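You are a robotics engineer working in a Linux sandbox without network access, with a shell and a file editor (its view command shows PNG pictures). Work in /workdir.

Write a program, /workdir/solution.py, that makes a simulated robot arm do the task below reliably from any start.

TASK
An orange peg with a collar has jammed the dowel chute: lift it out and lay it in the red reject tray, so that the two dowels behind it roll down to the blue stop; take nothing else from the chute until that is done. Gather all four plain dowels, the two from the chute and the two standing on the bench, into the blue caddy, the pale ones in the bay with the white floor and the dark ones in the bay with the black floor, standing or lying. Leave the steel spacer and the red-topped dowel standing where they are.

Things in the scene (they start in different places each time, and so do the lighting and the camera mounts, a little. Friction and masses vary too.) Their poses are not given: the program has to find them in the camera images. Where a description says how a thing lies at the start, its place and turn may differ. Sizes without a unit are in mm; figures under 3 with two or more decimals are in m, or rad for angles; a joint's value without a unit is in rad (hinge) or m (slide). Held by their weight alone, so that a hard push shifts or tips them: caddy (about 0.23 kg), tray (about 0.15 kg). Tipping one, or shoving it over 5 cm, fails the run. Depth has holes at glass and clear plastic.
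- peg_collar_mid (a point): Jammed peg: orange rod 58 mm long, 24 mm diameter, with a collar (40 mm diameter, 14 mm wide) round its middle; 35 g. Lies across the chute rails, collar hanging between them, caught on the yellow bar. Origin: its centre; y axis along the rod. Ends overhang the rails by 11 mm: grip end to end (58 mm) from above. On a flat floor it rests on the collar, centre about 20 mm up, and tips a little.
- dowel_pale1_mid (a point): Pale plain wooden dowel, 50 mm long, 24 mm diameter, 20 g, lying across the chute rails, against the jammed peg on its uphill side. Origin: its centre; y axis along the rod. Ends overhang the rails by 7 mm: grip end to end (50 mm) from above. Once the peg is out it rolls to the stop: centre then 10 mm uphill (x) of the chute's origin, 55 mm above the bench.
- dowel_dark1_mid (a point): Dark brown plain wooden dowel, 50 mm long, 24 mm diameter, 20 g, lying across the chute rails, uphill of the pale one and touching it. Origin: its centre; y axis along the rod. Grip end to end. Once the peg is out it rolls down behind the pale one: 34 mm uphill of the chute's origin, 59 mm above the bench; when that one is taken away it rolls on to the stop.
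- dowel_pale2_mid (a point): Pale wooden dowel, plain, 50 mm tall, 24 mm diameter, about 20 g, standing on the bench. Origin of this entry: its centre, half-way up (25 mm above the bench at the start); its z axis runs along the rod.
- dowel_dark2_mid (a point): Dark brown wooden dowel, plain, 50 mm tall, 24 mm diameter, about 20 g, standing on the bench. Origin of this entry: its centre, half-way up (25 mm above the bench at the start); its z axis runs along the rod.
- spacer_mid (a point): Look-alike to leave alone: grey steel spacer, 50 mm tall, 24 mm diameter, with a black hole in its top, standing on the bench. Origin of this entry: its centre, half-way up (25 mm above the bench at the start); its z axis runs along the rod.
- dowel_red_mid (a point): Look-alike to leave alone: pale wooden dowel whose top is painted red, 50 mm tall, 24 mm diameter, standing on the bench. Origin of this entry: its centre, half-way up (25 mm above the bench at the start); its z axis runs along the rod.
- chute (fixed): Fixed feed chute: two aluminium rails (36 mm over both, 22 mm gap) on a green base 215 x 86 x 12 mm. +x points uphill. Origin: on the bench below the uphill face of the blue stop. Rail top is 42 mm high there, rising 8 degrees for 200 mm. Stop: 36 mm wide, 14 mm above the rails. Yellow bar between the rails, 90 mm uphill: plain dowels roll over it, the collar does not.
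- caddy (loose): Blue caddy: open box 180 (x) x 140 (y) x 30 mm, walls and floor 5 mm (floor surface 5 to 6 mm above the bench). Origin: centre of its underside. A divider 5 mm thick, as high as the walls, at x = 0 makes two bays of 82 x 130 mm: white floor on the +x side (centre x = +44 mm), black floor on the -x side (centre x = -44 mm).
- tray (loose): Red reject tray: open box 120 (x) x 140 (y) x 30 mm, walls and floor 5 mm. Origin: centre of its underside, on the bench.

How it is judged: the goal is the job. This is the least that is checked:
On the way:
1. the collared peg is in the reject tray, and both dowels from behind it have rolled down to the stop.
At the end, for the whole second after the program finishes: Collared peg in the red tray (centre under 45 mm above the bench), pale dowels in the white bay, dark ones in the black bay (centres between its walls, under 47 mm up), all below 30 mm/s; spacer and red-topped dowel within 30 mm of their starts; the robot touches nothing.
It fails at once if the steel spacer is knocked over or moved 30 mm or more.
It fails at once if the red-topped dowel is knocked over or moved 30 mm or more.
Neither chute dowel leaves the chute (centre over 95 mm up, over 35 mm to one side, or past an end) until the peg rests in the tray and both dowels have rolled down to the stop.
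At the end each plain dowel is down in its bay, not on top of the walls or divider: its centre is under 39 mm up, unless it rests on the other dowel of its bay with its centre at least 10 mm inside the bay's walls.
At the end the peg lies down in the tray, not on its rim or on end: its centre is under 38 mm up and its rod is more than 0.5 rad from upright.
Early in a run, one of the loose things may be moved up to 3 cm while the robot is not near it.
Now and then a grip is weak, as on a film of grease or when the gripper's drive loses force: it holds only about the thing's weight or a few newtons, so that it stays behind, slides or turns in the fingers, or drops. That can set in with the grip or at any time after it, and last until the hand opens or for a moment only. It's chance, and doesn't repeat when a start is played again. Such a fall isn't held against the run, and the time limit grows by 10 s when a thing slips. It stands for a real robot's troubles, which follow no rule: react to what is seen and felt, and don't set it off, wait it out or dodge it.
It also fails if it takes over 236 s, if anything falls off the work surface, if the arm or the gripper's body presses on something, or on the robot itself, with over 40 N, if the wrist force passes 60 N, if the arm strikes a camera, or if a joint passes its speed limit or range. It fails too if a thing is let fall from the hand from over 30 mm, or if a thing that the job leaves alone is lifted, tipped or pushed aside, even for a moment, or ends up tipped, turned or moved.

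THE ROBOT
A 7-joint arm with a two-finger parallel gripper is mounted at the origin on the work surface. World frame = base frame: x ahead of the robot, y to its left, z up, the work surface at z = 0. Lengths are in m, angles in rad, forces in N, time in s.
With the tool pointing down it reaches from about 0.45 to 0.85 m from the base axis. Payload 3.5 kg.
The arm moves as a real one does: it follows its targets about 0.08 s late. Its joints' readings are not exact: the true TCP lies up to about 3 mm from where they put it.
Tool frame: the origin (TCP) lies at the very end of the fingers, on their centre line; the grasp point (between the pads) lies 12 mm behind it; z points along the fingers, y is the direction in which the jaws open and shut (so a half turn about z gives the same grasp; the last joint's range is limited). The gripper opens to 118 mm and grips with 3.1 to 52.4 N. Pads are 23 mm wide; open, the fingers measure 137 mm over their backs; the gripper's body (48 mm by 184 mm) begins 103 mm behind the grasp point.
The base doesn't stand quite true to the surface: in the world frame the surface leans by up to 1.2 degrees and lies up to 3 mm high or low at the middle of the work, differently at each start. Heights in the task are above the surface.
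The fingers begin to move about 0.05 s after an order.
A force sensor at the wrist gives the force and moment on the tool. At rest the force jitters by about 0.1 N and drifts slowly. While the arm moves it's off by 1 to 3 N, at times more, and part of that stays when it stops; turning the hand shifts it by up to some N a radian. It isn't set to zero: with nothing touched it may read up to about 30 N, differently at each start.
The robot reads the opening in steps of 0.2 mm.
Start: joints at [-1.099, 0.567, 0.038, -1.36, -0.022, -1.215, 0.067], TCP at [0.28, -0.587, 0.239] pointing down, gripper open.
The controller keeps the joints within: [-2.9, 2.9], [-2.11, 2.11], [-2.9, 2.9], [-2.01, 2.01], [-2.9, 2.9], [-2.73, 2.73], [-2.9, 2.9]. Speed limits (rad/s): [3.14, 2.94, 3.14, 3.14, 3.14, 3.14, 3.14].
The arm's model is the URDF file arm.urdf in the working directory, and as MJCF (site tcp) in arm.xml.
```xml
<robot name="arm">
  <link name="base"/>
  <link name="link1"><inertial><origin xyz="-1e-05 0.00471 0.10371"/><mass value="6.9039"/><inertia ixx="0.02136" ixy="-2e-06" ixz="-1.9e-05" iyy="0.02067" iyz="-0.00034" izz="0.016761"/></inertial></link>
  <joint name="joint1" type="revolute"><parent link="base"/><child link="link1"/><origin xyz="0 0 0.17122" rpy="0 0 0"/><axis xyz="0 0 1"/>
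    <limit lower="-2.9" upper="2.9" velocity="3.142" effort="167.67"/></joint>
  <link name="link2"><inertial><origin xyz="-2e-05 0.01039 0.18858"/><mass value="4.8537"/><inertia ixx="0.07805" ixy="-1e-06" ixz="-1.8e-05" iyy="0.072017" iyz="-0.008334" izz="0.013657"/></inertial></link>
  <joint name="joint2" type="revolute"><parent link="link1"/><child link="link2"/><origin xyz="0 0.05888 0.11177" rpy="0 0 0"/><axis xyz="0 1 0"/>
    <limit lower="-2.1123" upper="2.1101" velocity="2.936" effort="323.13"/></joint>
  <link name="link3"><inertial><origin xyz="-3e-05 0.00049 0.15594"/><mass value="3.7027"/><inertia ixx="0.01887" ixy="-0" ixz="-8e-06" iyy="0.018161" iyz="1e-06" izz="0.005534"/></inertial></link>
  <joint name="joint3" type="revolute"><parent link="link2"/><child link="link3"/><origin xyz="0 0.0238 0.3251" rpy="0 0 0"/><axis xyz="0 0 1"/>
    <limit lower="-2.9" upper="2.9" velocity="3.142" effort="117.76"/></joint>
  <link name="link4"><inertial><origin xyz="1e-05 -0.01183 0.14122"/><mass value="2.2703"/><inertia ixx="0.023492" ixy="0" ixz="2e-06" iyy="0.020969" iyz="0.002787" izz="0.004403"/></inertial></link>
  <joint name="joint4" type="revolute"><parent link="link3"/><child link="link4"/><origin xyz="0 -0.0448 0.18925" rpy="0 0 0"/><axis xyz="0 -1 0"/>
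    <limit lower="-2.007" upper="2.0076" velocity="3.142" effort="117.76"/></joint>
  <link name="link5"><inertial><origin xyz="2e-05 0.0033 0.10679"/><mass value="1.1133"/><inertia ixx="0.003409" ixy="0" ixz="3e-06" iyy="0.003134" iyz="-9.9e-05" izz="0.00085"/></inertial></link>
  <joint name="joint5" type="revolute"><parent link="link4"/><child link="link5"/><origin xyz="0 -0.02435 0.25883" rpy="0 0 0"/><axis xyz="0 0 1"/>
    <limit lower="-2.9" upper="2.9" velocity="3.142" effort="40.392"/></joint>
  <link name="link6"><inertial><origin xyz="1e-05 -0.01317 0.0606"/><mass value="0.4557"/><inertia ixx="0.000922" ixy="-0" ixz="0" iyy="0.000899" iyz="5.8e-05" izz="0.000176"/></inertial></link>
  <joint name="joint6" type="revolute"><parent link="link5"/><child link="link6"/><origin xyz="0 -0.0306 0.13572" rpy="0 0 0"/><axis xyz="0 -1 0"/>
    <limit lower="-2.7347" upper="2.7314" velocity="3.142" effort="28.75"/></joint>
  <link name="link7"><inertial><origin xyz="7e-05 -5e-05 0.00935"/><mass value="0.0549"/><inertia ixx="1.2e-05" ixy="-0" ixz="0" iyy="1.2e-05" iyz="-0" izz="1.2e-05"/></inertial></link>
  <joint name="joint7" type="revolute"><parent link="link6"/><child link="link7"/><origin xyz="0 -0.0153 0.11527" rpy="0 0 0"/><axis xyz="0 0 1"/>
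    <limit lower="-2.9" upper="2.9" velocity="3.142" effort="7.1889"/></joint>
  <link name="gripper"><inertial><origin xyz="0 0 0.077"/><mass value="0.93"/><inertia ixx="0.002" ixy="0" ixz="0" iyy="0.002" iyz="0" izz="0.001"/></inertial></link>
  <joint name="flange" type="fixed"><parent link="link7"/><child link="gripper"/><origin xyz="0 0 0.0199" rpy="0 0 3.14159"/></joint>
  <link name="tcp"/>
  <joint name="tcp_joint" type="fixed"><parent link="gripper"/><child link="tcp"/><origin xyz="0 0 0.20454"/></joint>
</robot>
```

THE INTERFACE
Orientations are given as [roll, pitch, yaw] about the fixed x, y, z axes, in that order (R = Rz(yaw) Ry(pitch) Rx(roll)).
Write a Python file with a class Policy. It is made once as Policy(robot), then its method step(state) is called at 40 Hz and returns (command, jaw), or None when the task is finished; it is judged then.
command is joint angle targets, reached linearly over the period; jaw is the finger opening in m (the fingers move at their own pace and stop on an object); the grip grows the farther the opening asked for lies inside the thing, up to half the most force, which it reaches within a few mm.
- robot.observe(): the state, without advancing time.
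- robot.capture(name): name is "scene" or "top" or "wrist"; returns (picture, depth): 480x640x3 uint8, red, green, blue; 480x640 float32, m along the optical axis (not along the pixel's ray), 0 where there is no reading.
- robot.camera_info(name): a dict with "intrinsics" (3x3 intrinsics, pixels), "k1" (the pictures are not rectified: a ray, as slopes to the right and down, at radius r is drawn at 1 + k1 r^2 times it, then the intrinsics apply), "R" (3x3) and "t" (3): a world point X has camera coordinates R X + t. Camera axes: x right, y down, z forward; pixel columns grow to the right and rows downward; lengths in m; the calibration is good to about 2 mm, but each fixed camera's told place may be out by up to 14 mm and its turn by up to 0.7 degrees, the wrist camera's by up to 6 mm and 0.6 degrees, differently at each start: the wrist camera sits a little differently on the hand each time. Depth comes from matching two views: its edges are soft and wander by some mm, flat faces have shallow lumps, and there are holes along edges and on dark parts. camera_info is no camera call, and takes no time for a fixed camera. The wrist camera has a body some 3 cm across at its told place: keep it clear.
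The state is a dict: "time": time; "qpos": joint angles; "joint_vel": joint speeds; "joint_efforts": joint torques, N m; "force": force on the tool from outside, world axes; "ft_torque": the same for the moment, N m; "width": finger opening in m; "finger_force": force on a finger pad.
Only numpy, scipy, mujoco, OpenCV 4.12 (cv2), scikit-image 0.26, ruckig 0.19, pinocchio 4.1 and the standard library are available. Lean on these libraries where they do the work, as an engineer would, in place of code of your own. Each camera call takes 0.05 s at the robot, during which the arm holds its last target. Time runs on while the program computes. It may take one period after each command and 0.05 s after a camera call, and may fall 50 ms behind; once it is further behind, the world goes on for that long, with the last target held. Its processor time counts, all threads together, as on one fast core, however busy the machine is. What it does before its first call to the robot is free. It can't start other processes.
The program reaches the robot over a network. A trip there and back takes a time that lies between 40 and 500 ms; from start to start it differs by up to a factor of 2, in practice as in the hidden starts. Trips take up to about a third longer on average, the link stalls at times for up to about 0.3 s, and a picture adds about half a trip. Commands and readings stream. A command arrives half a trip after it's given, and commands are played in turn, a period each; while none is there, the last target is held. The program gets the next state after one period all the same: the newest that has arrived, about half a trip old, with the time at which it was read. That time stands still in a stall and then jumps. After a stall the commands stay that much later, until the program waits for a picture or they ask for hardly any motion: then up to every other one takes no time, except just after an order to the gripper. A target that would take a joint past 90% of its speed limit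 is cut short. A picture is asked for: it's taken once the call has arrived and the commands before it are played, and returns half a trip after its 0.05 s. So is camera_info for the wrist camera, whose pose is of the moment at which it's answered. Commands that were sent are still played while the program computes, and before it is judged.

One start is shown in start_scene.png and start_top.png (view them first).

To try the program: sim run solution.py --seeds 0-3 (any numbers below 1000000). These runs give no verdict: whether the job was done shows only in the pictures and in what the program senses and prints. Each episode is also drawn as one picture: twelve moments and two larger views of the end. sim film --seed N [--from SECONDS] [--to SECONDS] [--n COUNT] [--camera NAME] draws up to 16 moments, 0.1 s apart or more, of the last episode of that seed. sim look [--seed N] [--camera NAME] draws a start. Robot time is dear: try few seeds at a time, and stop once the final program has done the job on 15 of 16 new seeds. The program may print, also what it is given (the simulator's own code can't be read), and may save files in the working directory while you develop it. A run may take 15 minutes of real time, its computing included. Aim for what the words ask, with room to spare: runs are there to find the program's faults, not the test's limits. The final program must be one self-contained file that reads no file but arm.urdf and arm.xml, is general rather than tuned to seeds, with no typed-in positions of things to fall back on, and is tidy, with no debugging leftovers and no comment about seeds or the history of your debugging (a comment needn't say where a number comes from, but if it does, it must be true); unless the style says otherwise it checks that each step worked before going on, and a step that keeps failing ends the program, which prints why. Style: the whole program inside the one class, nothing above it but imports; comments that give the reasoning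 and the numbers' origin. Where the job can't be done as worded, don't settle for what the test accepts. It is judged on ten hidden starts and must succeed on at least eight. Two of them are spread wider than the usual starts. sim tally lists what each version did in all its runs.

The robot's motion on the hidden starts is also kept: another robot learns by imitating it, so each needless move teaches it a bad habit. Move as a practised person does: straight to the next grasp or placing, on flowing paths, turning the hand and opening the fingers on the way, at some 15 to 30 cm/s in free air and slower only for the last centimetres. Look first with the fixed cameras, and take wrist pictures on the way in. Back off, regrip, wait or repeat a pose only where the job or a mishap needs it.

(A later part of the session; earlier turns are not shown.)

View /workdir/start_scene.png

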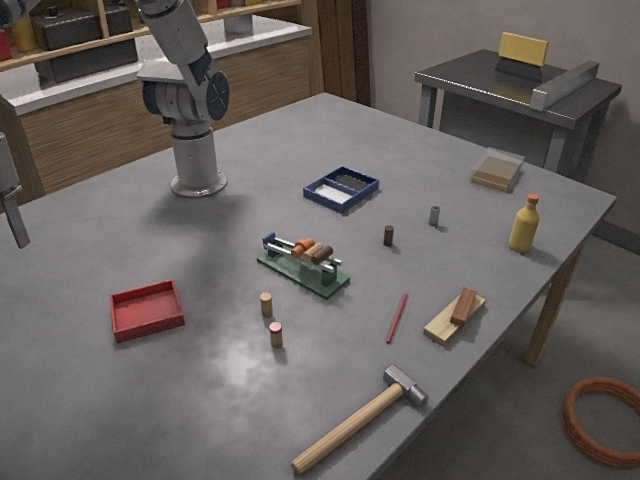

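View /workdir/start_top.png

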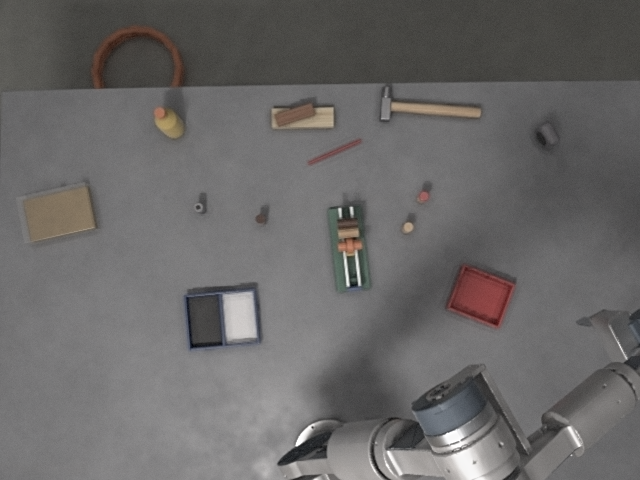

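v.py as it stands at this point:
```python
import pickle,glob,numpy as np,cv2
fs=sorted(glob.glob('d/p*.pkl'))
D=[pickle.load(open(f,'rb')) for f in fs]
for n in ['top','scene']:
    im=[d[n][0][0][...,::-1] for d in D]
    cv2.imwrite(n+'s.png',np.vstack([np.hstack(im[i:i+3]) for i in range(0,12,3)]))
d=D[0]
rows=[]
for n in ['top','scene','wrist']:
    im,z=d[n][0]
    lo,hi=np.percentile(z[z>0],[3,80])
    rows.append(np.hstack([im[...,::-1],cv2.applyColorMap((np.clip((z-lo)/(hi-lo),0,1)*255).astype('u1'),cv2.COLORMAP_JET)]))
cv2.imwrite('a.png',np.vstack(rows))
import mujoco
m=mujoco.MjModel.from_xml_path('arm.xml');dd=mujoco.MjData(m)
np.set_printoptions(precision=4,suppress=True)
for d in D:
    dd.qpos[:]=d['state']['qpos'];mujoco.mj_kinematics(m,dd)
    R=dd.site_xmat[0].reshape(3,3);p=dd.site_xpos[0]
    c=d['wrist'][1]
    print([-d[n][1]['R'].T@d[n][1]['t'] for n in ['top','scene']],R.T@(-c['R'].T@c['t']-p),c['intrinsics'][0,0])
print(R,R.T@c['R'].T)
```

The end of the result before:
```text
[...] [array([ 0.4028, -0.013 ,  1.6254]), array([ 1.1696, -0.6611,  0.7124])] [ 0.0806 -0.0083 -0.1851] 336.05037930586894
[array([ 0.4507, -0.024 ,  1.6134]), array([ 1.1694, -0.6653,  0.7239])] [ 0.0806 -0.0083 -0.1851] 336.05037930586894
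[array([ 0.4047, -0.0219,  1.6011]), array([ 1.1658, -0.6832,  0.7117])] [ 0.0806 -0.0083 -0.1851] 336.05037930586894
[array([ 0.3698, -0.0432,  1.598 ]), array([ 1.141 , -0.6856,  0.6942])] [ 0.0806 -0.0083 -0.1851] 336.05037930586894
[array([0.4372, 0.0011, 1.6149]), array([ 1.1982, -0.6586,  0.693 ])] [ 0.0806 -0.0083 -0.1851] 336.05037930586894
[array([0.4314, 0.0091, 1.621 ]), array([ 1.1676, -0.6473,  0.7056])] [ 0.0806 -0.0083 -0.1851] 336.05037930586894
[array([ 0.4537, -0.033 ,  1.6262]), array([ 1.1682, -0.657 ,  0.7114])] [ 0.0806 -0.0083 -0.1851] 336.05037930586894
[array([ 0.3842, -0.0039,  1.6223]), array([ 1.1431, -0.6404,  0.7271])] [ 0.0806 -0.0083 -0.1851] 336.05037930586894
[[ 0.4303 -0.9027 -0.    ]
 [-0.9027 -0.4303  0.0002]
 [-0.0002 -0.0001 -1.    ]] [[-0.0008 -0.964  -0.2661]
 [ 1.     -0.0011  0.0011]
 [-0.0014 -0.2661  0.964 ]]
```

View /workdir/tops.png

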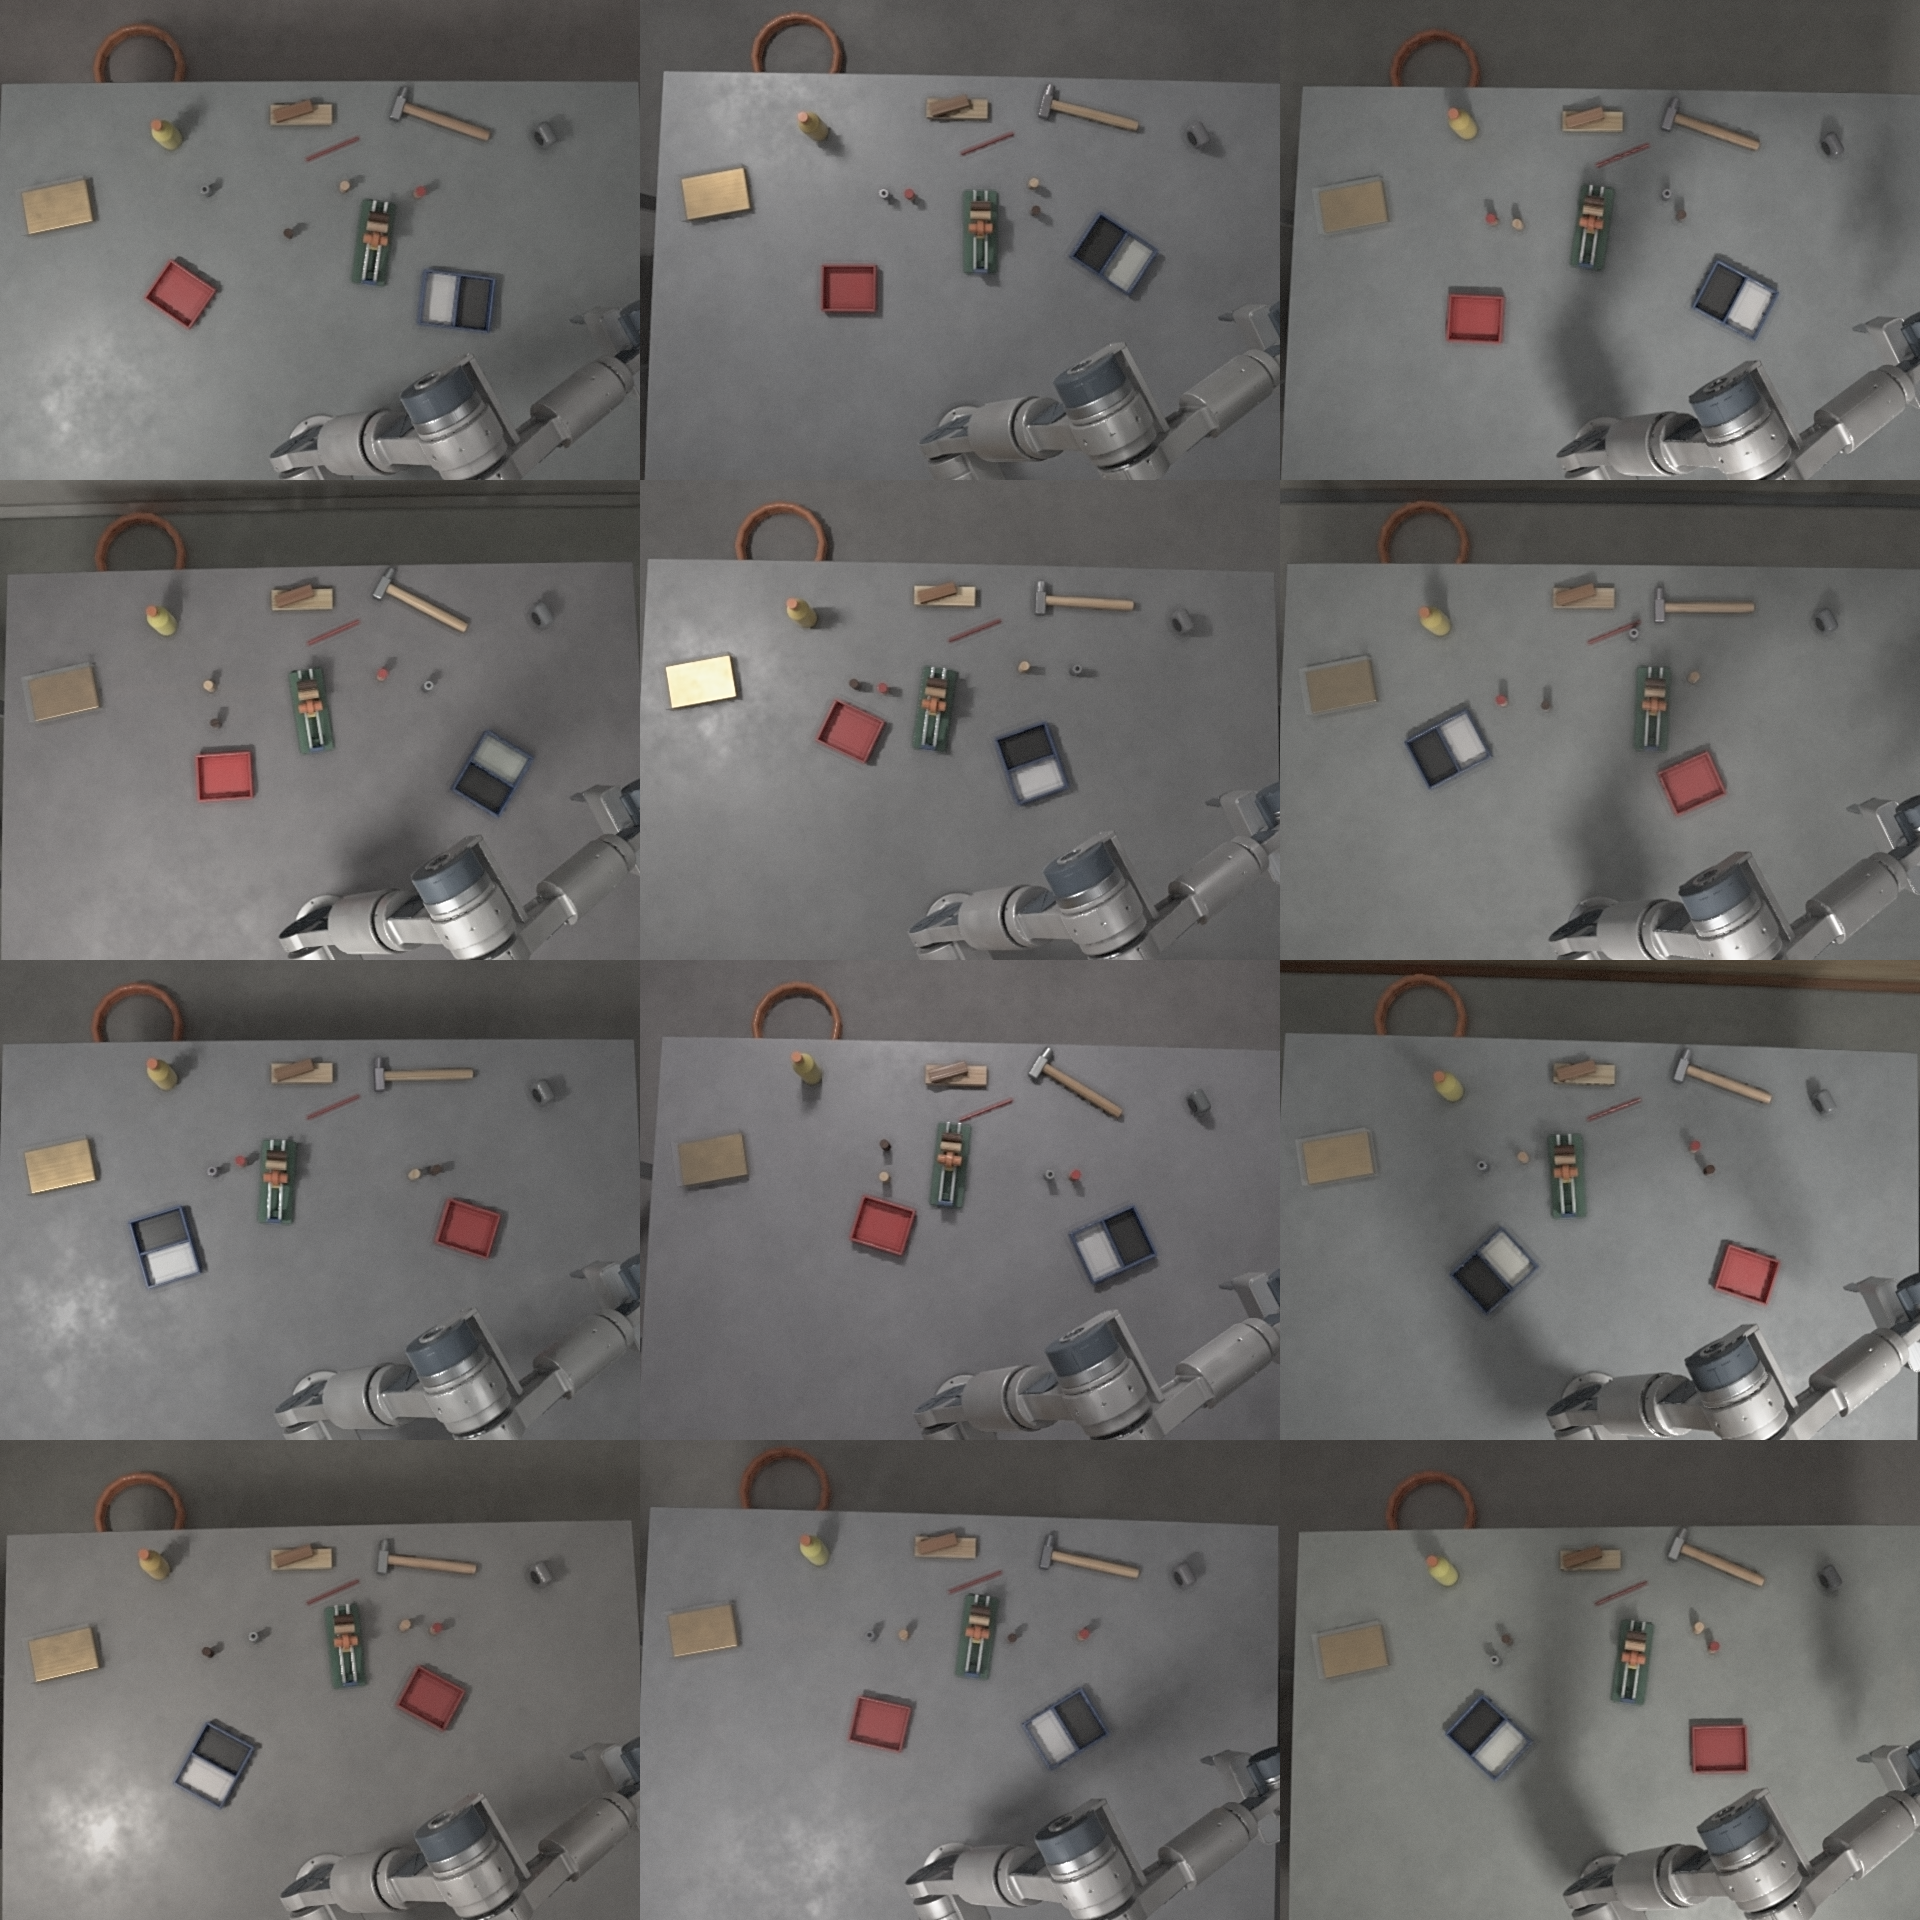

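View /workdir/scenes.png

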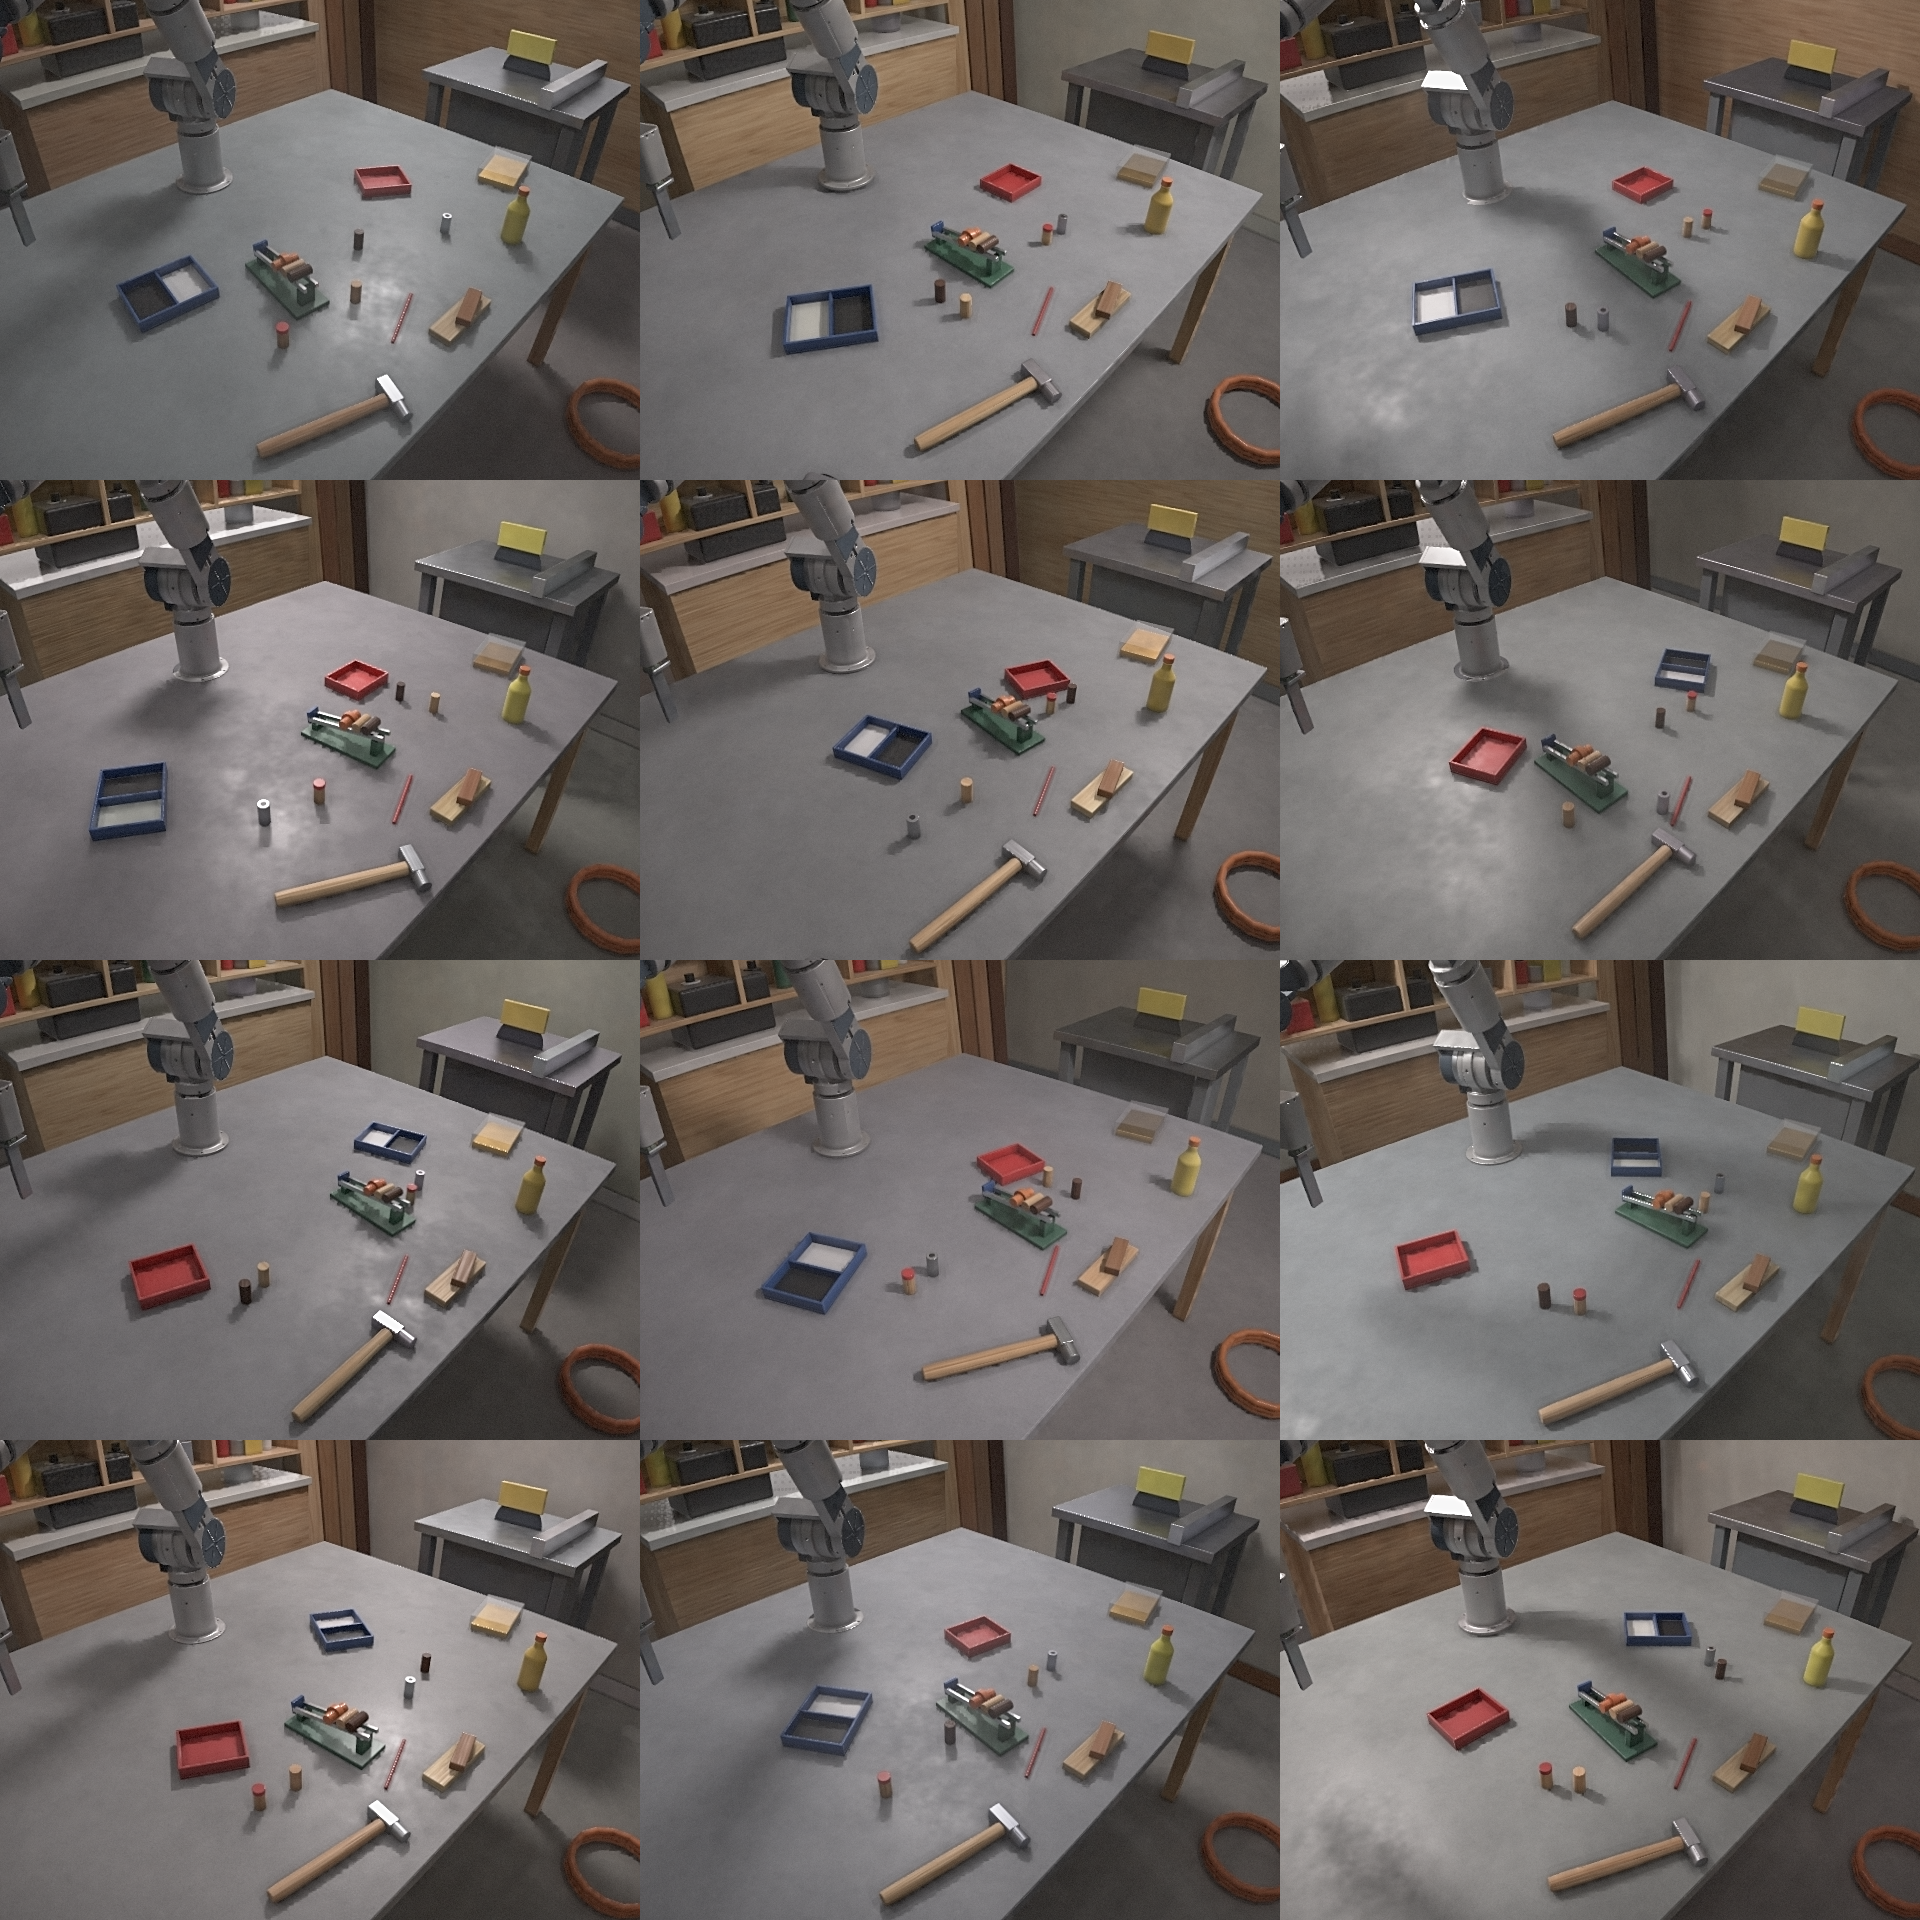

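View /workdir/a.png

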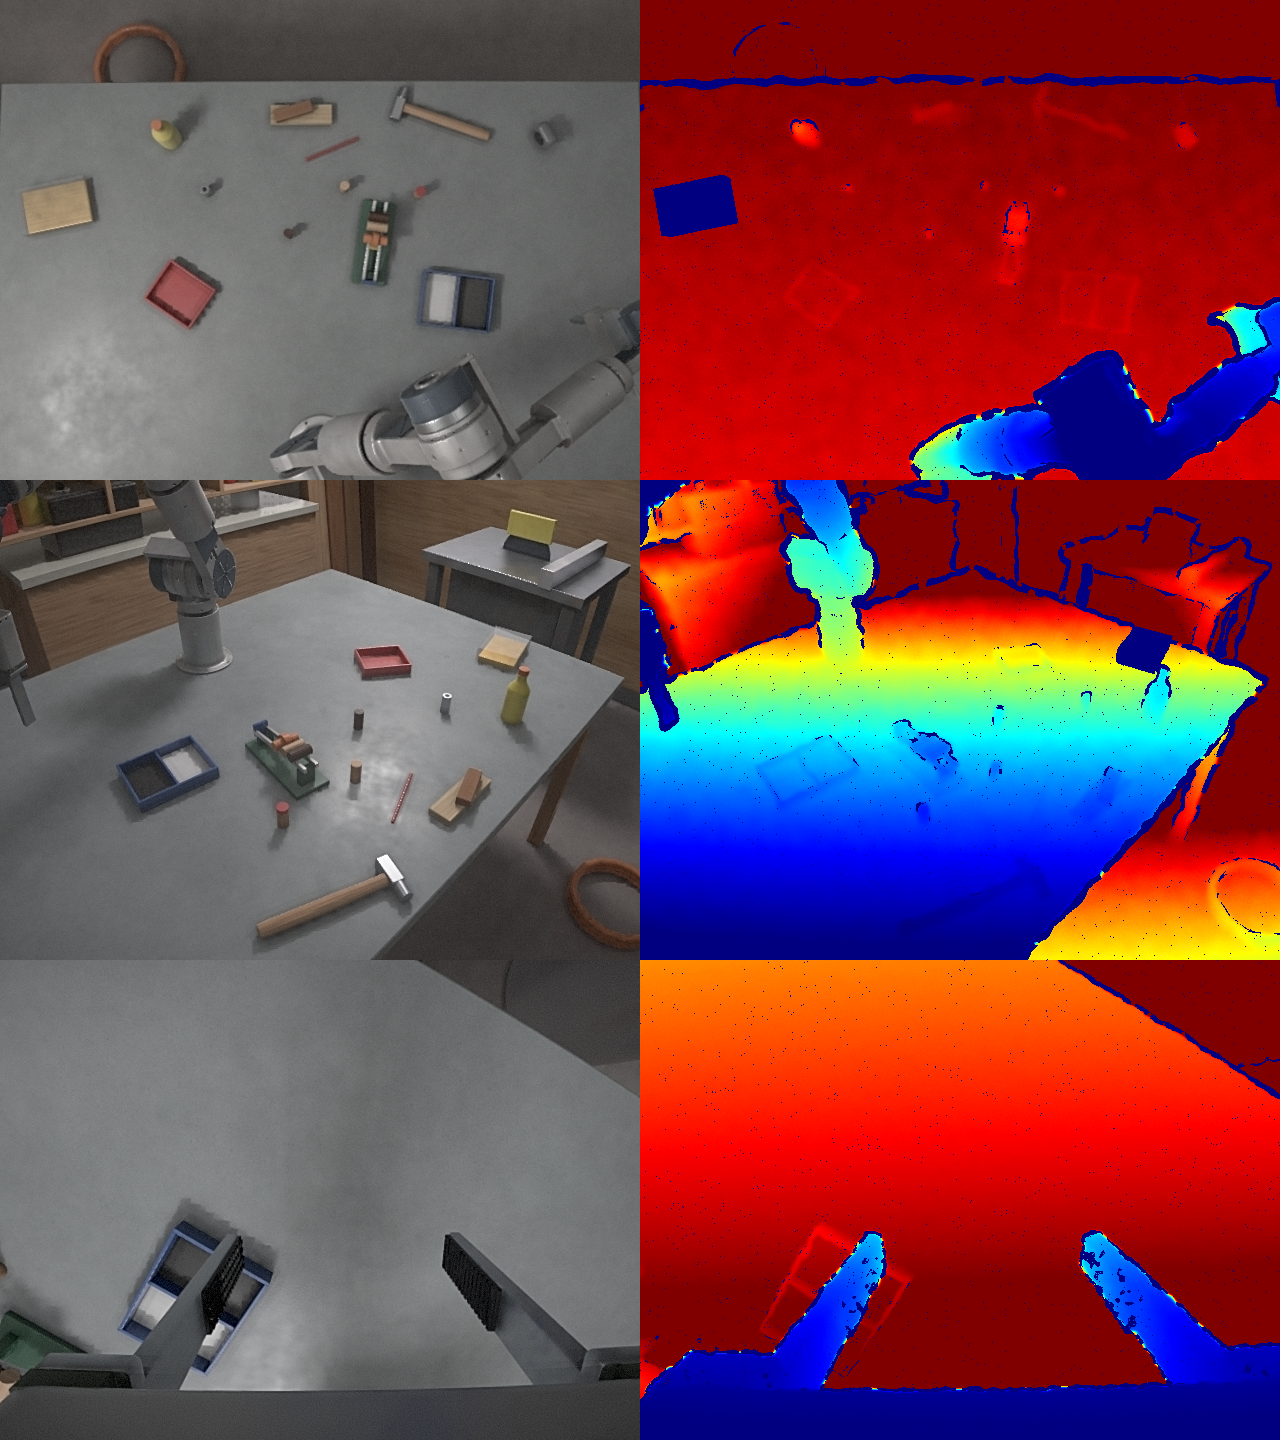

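```bash
cd /workdir; cat > v.py <<'E'
import pickle,glob,numpy as np,cv2
fs=sorted(glob.glob('d/p*.pkl'))
D=[pickle.load(open(f,'rb')) for f in fs]
def cloud(z,c):
    K=c['intrinsics'];u,v=np.meshgrid(np.arange(640),np.arange(480))
    d=np.dstack([(u-K[0,2])/K[0,0],(v-K[1,2])/K[1,1]]);r=d.copy()
    for i in range(8): r=d/(1+c['k1']*(r**2).sum(-1,keepdims=True))
    return (np.dstack([r,np.ones_like(z)])*z[...,None]-c['t'])@c['R']
rows=[]
for i,d in enumerate(D):
  row=[]
  for n in ['top','scene','wrist']:
    (im,z),c=d[n];P=cloud(z,c)
    m=(z>0)&(abs(P[...,2])<.06)
    Q=P[m]
    k=np.ones(len(Q),bool)
    for t in [.02,.01,.006,.006]:
        A=np.c_[Q[:,:2],np.ones(len(Q))];co=np.linalg.lstsq(A[k],Q[k,2],rcond=None)[0];e=Q[:,2]-A@co;k=abs(e)<t
    print(n,np.round(co[:2],4),round(co@[.5,-.3,1],4),round(e[k].std(),4),end=' | ')
    h=P[...,2]-P[...,:2]@co[:2]-co[2]
    H=cv2.applyColorMap((np.clip((h+.01)/.08,0,1)*255).astype('u1'),cv2.COLORMAP_JET);H[z==0]=0
    if n=='top': row=[cv2.resize(x[130:350,130:530],None,fx=2.4,fy=2.4,interpolation=0) for x in (im[...,::-1],H)]
  print()
  if i in(0,5,6,10): rows.append(np.hstack(row))
cv2.imwrite('a.png',np.vstack(rows))
rows=[]
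for d in D:
    im=d['wrist'][0][0][...,::-1]
    rows.append(cv2.resize(np.hstack([im[255:385,180:265],im[255:385,425:510]]),None,fx=3,fy=3,interpolation=0))
cv2.imwrite('b.png',np.clip(np.vstack([np.hstack(rows[i:i+4]) for i in (0,4,8)])*1.6,0,255).astype('u1'))
E
python3 v.py
```

View /workdir/a.png

View /workdir/b.png

```text
top [-0.0037  0.0136] 0.0097 0.0031 | scene [-0.0077  0.0191] 0.0171 0.0025 | wrist [0.002  0.0184] 0.0057 0.0011 | 
top [ 0.017  -0.0023] 0.0016 0.0031 | scene [0.0217 0.002 ] -0.0095 0.0025 | wrist [0.019  0.0127] 0.002 0.0013 | 
top [-0.0171 -0.0028] -0.0067 0.0032 | scene [-0.0179 -0.0036] 0.0201 0.0024 | wrist [-0.0158  0.0021] 0.0047 0.001 | 
top [-0.0205  0.0089] -0.0084 0.0031 | scene [-0.0138  0.005 ] -0.0051 0.0024 | wrist [-0.0199  0.0041] 0.0043 0.0012 | 
top [0.0078 0.0158] 0.0024 0.0032 | scene [0.0039 0.0249] -0.0047 0.0025 | wrist [-0.0048  0.0128] -0.0058 0.0009 | 
top [-0.0141 -0.0051] 0.0133 0.0031 | scene [-0.0091  0.004 ] 0.0056 0.0024 | wrist [-0.0171  0.0091] 0.0095 0.0009 | 
top [-0.002   0.0178] -0.01 0.0032 | scene [-0.0056  0.0121] -0.003 0.0024 | wrist [-0.005   0.0188] -0.0063 0.0012 | 
top [0.0175 0.0151] -0.0014 0.0031 | scene [0.003  0.0196] 0.0023 0.0024 | wrist [0.0008 0.0228] -0.0013 0.0012 | 
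top [-0.0078 -0.0025] 0.0053 0.0031 | scene [-0.0004 -0.0098] -0.0085 0.0024 | wrist [-0.017  -0.0006] 0.0019 0.001 | 
top [-0.013  -0.0087] -0.0005 0.0032 | scene [-0.0101  0.0017] 0.0023 0.0024 | wrist [-0.0168 -0.0112] 0.0034 0.0011 | 
top [-0.0179  0.0166] -0.0083 0.0031 | scene [-0.0083  0.0123] 0.0058 0.0024 | wrist [-0.0134  0.0116] -0.0007 0.001 | 
top [-0.0001 -0.0082] -0.0006 0.0032 | scene [ 0.0019 -0.0093] -0.006 0.0024 | wrist [-0.0053 -0.0072] -0.0052 0.001 |
```

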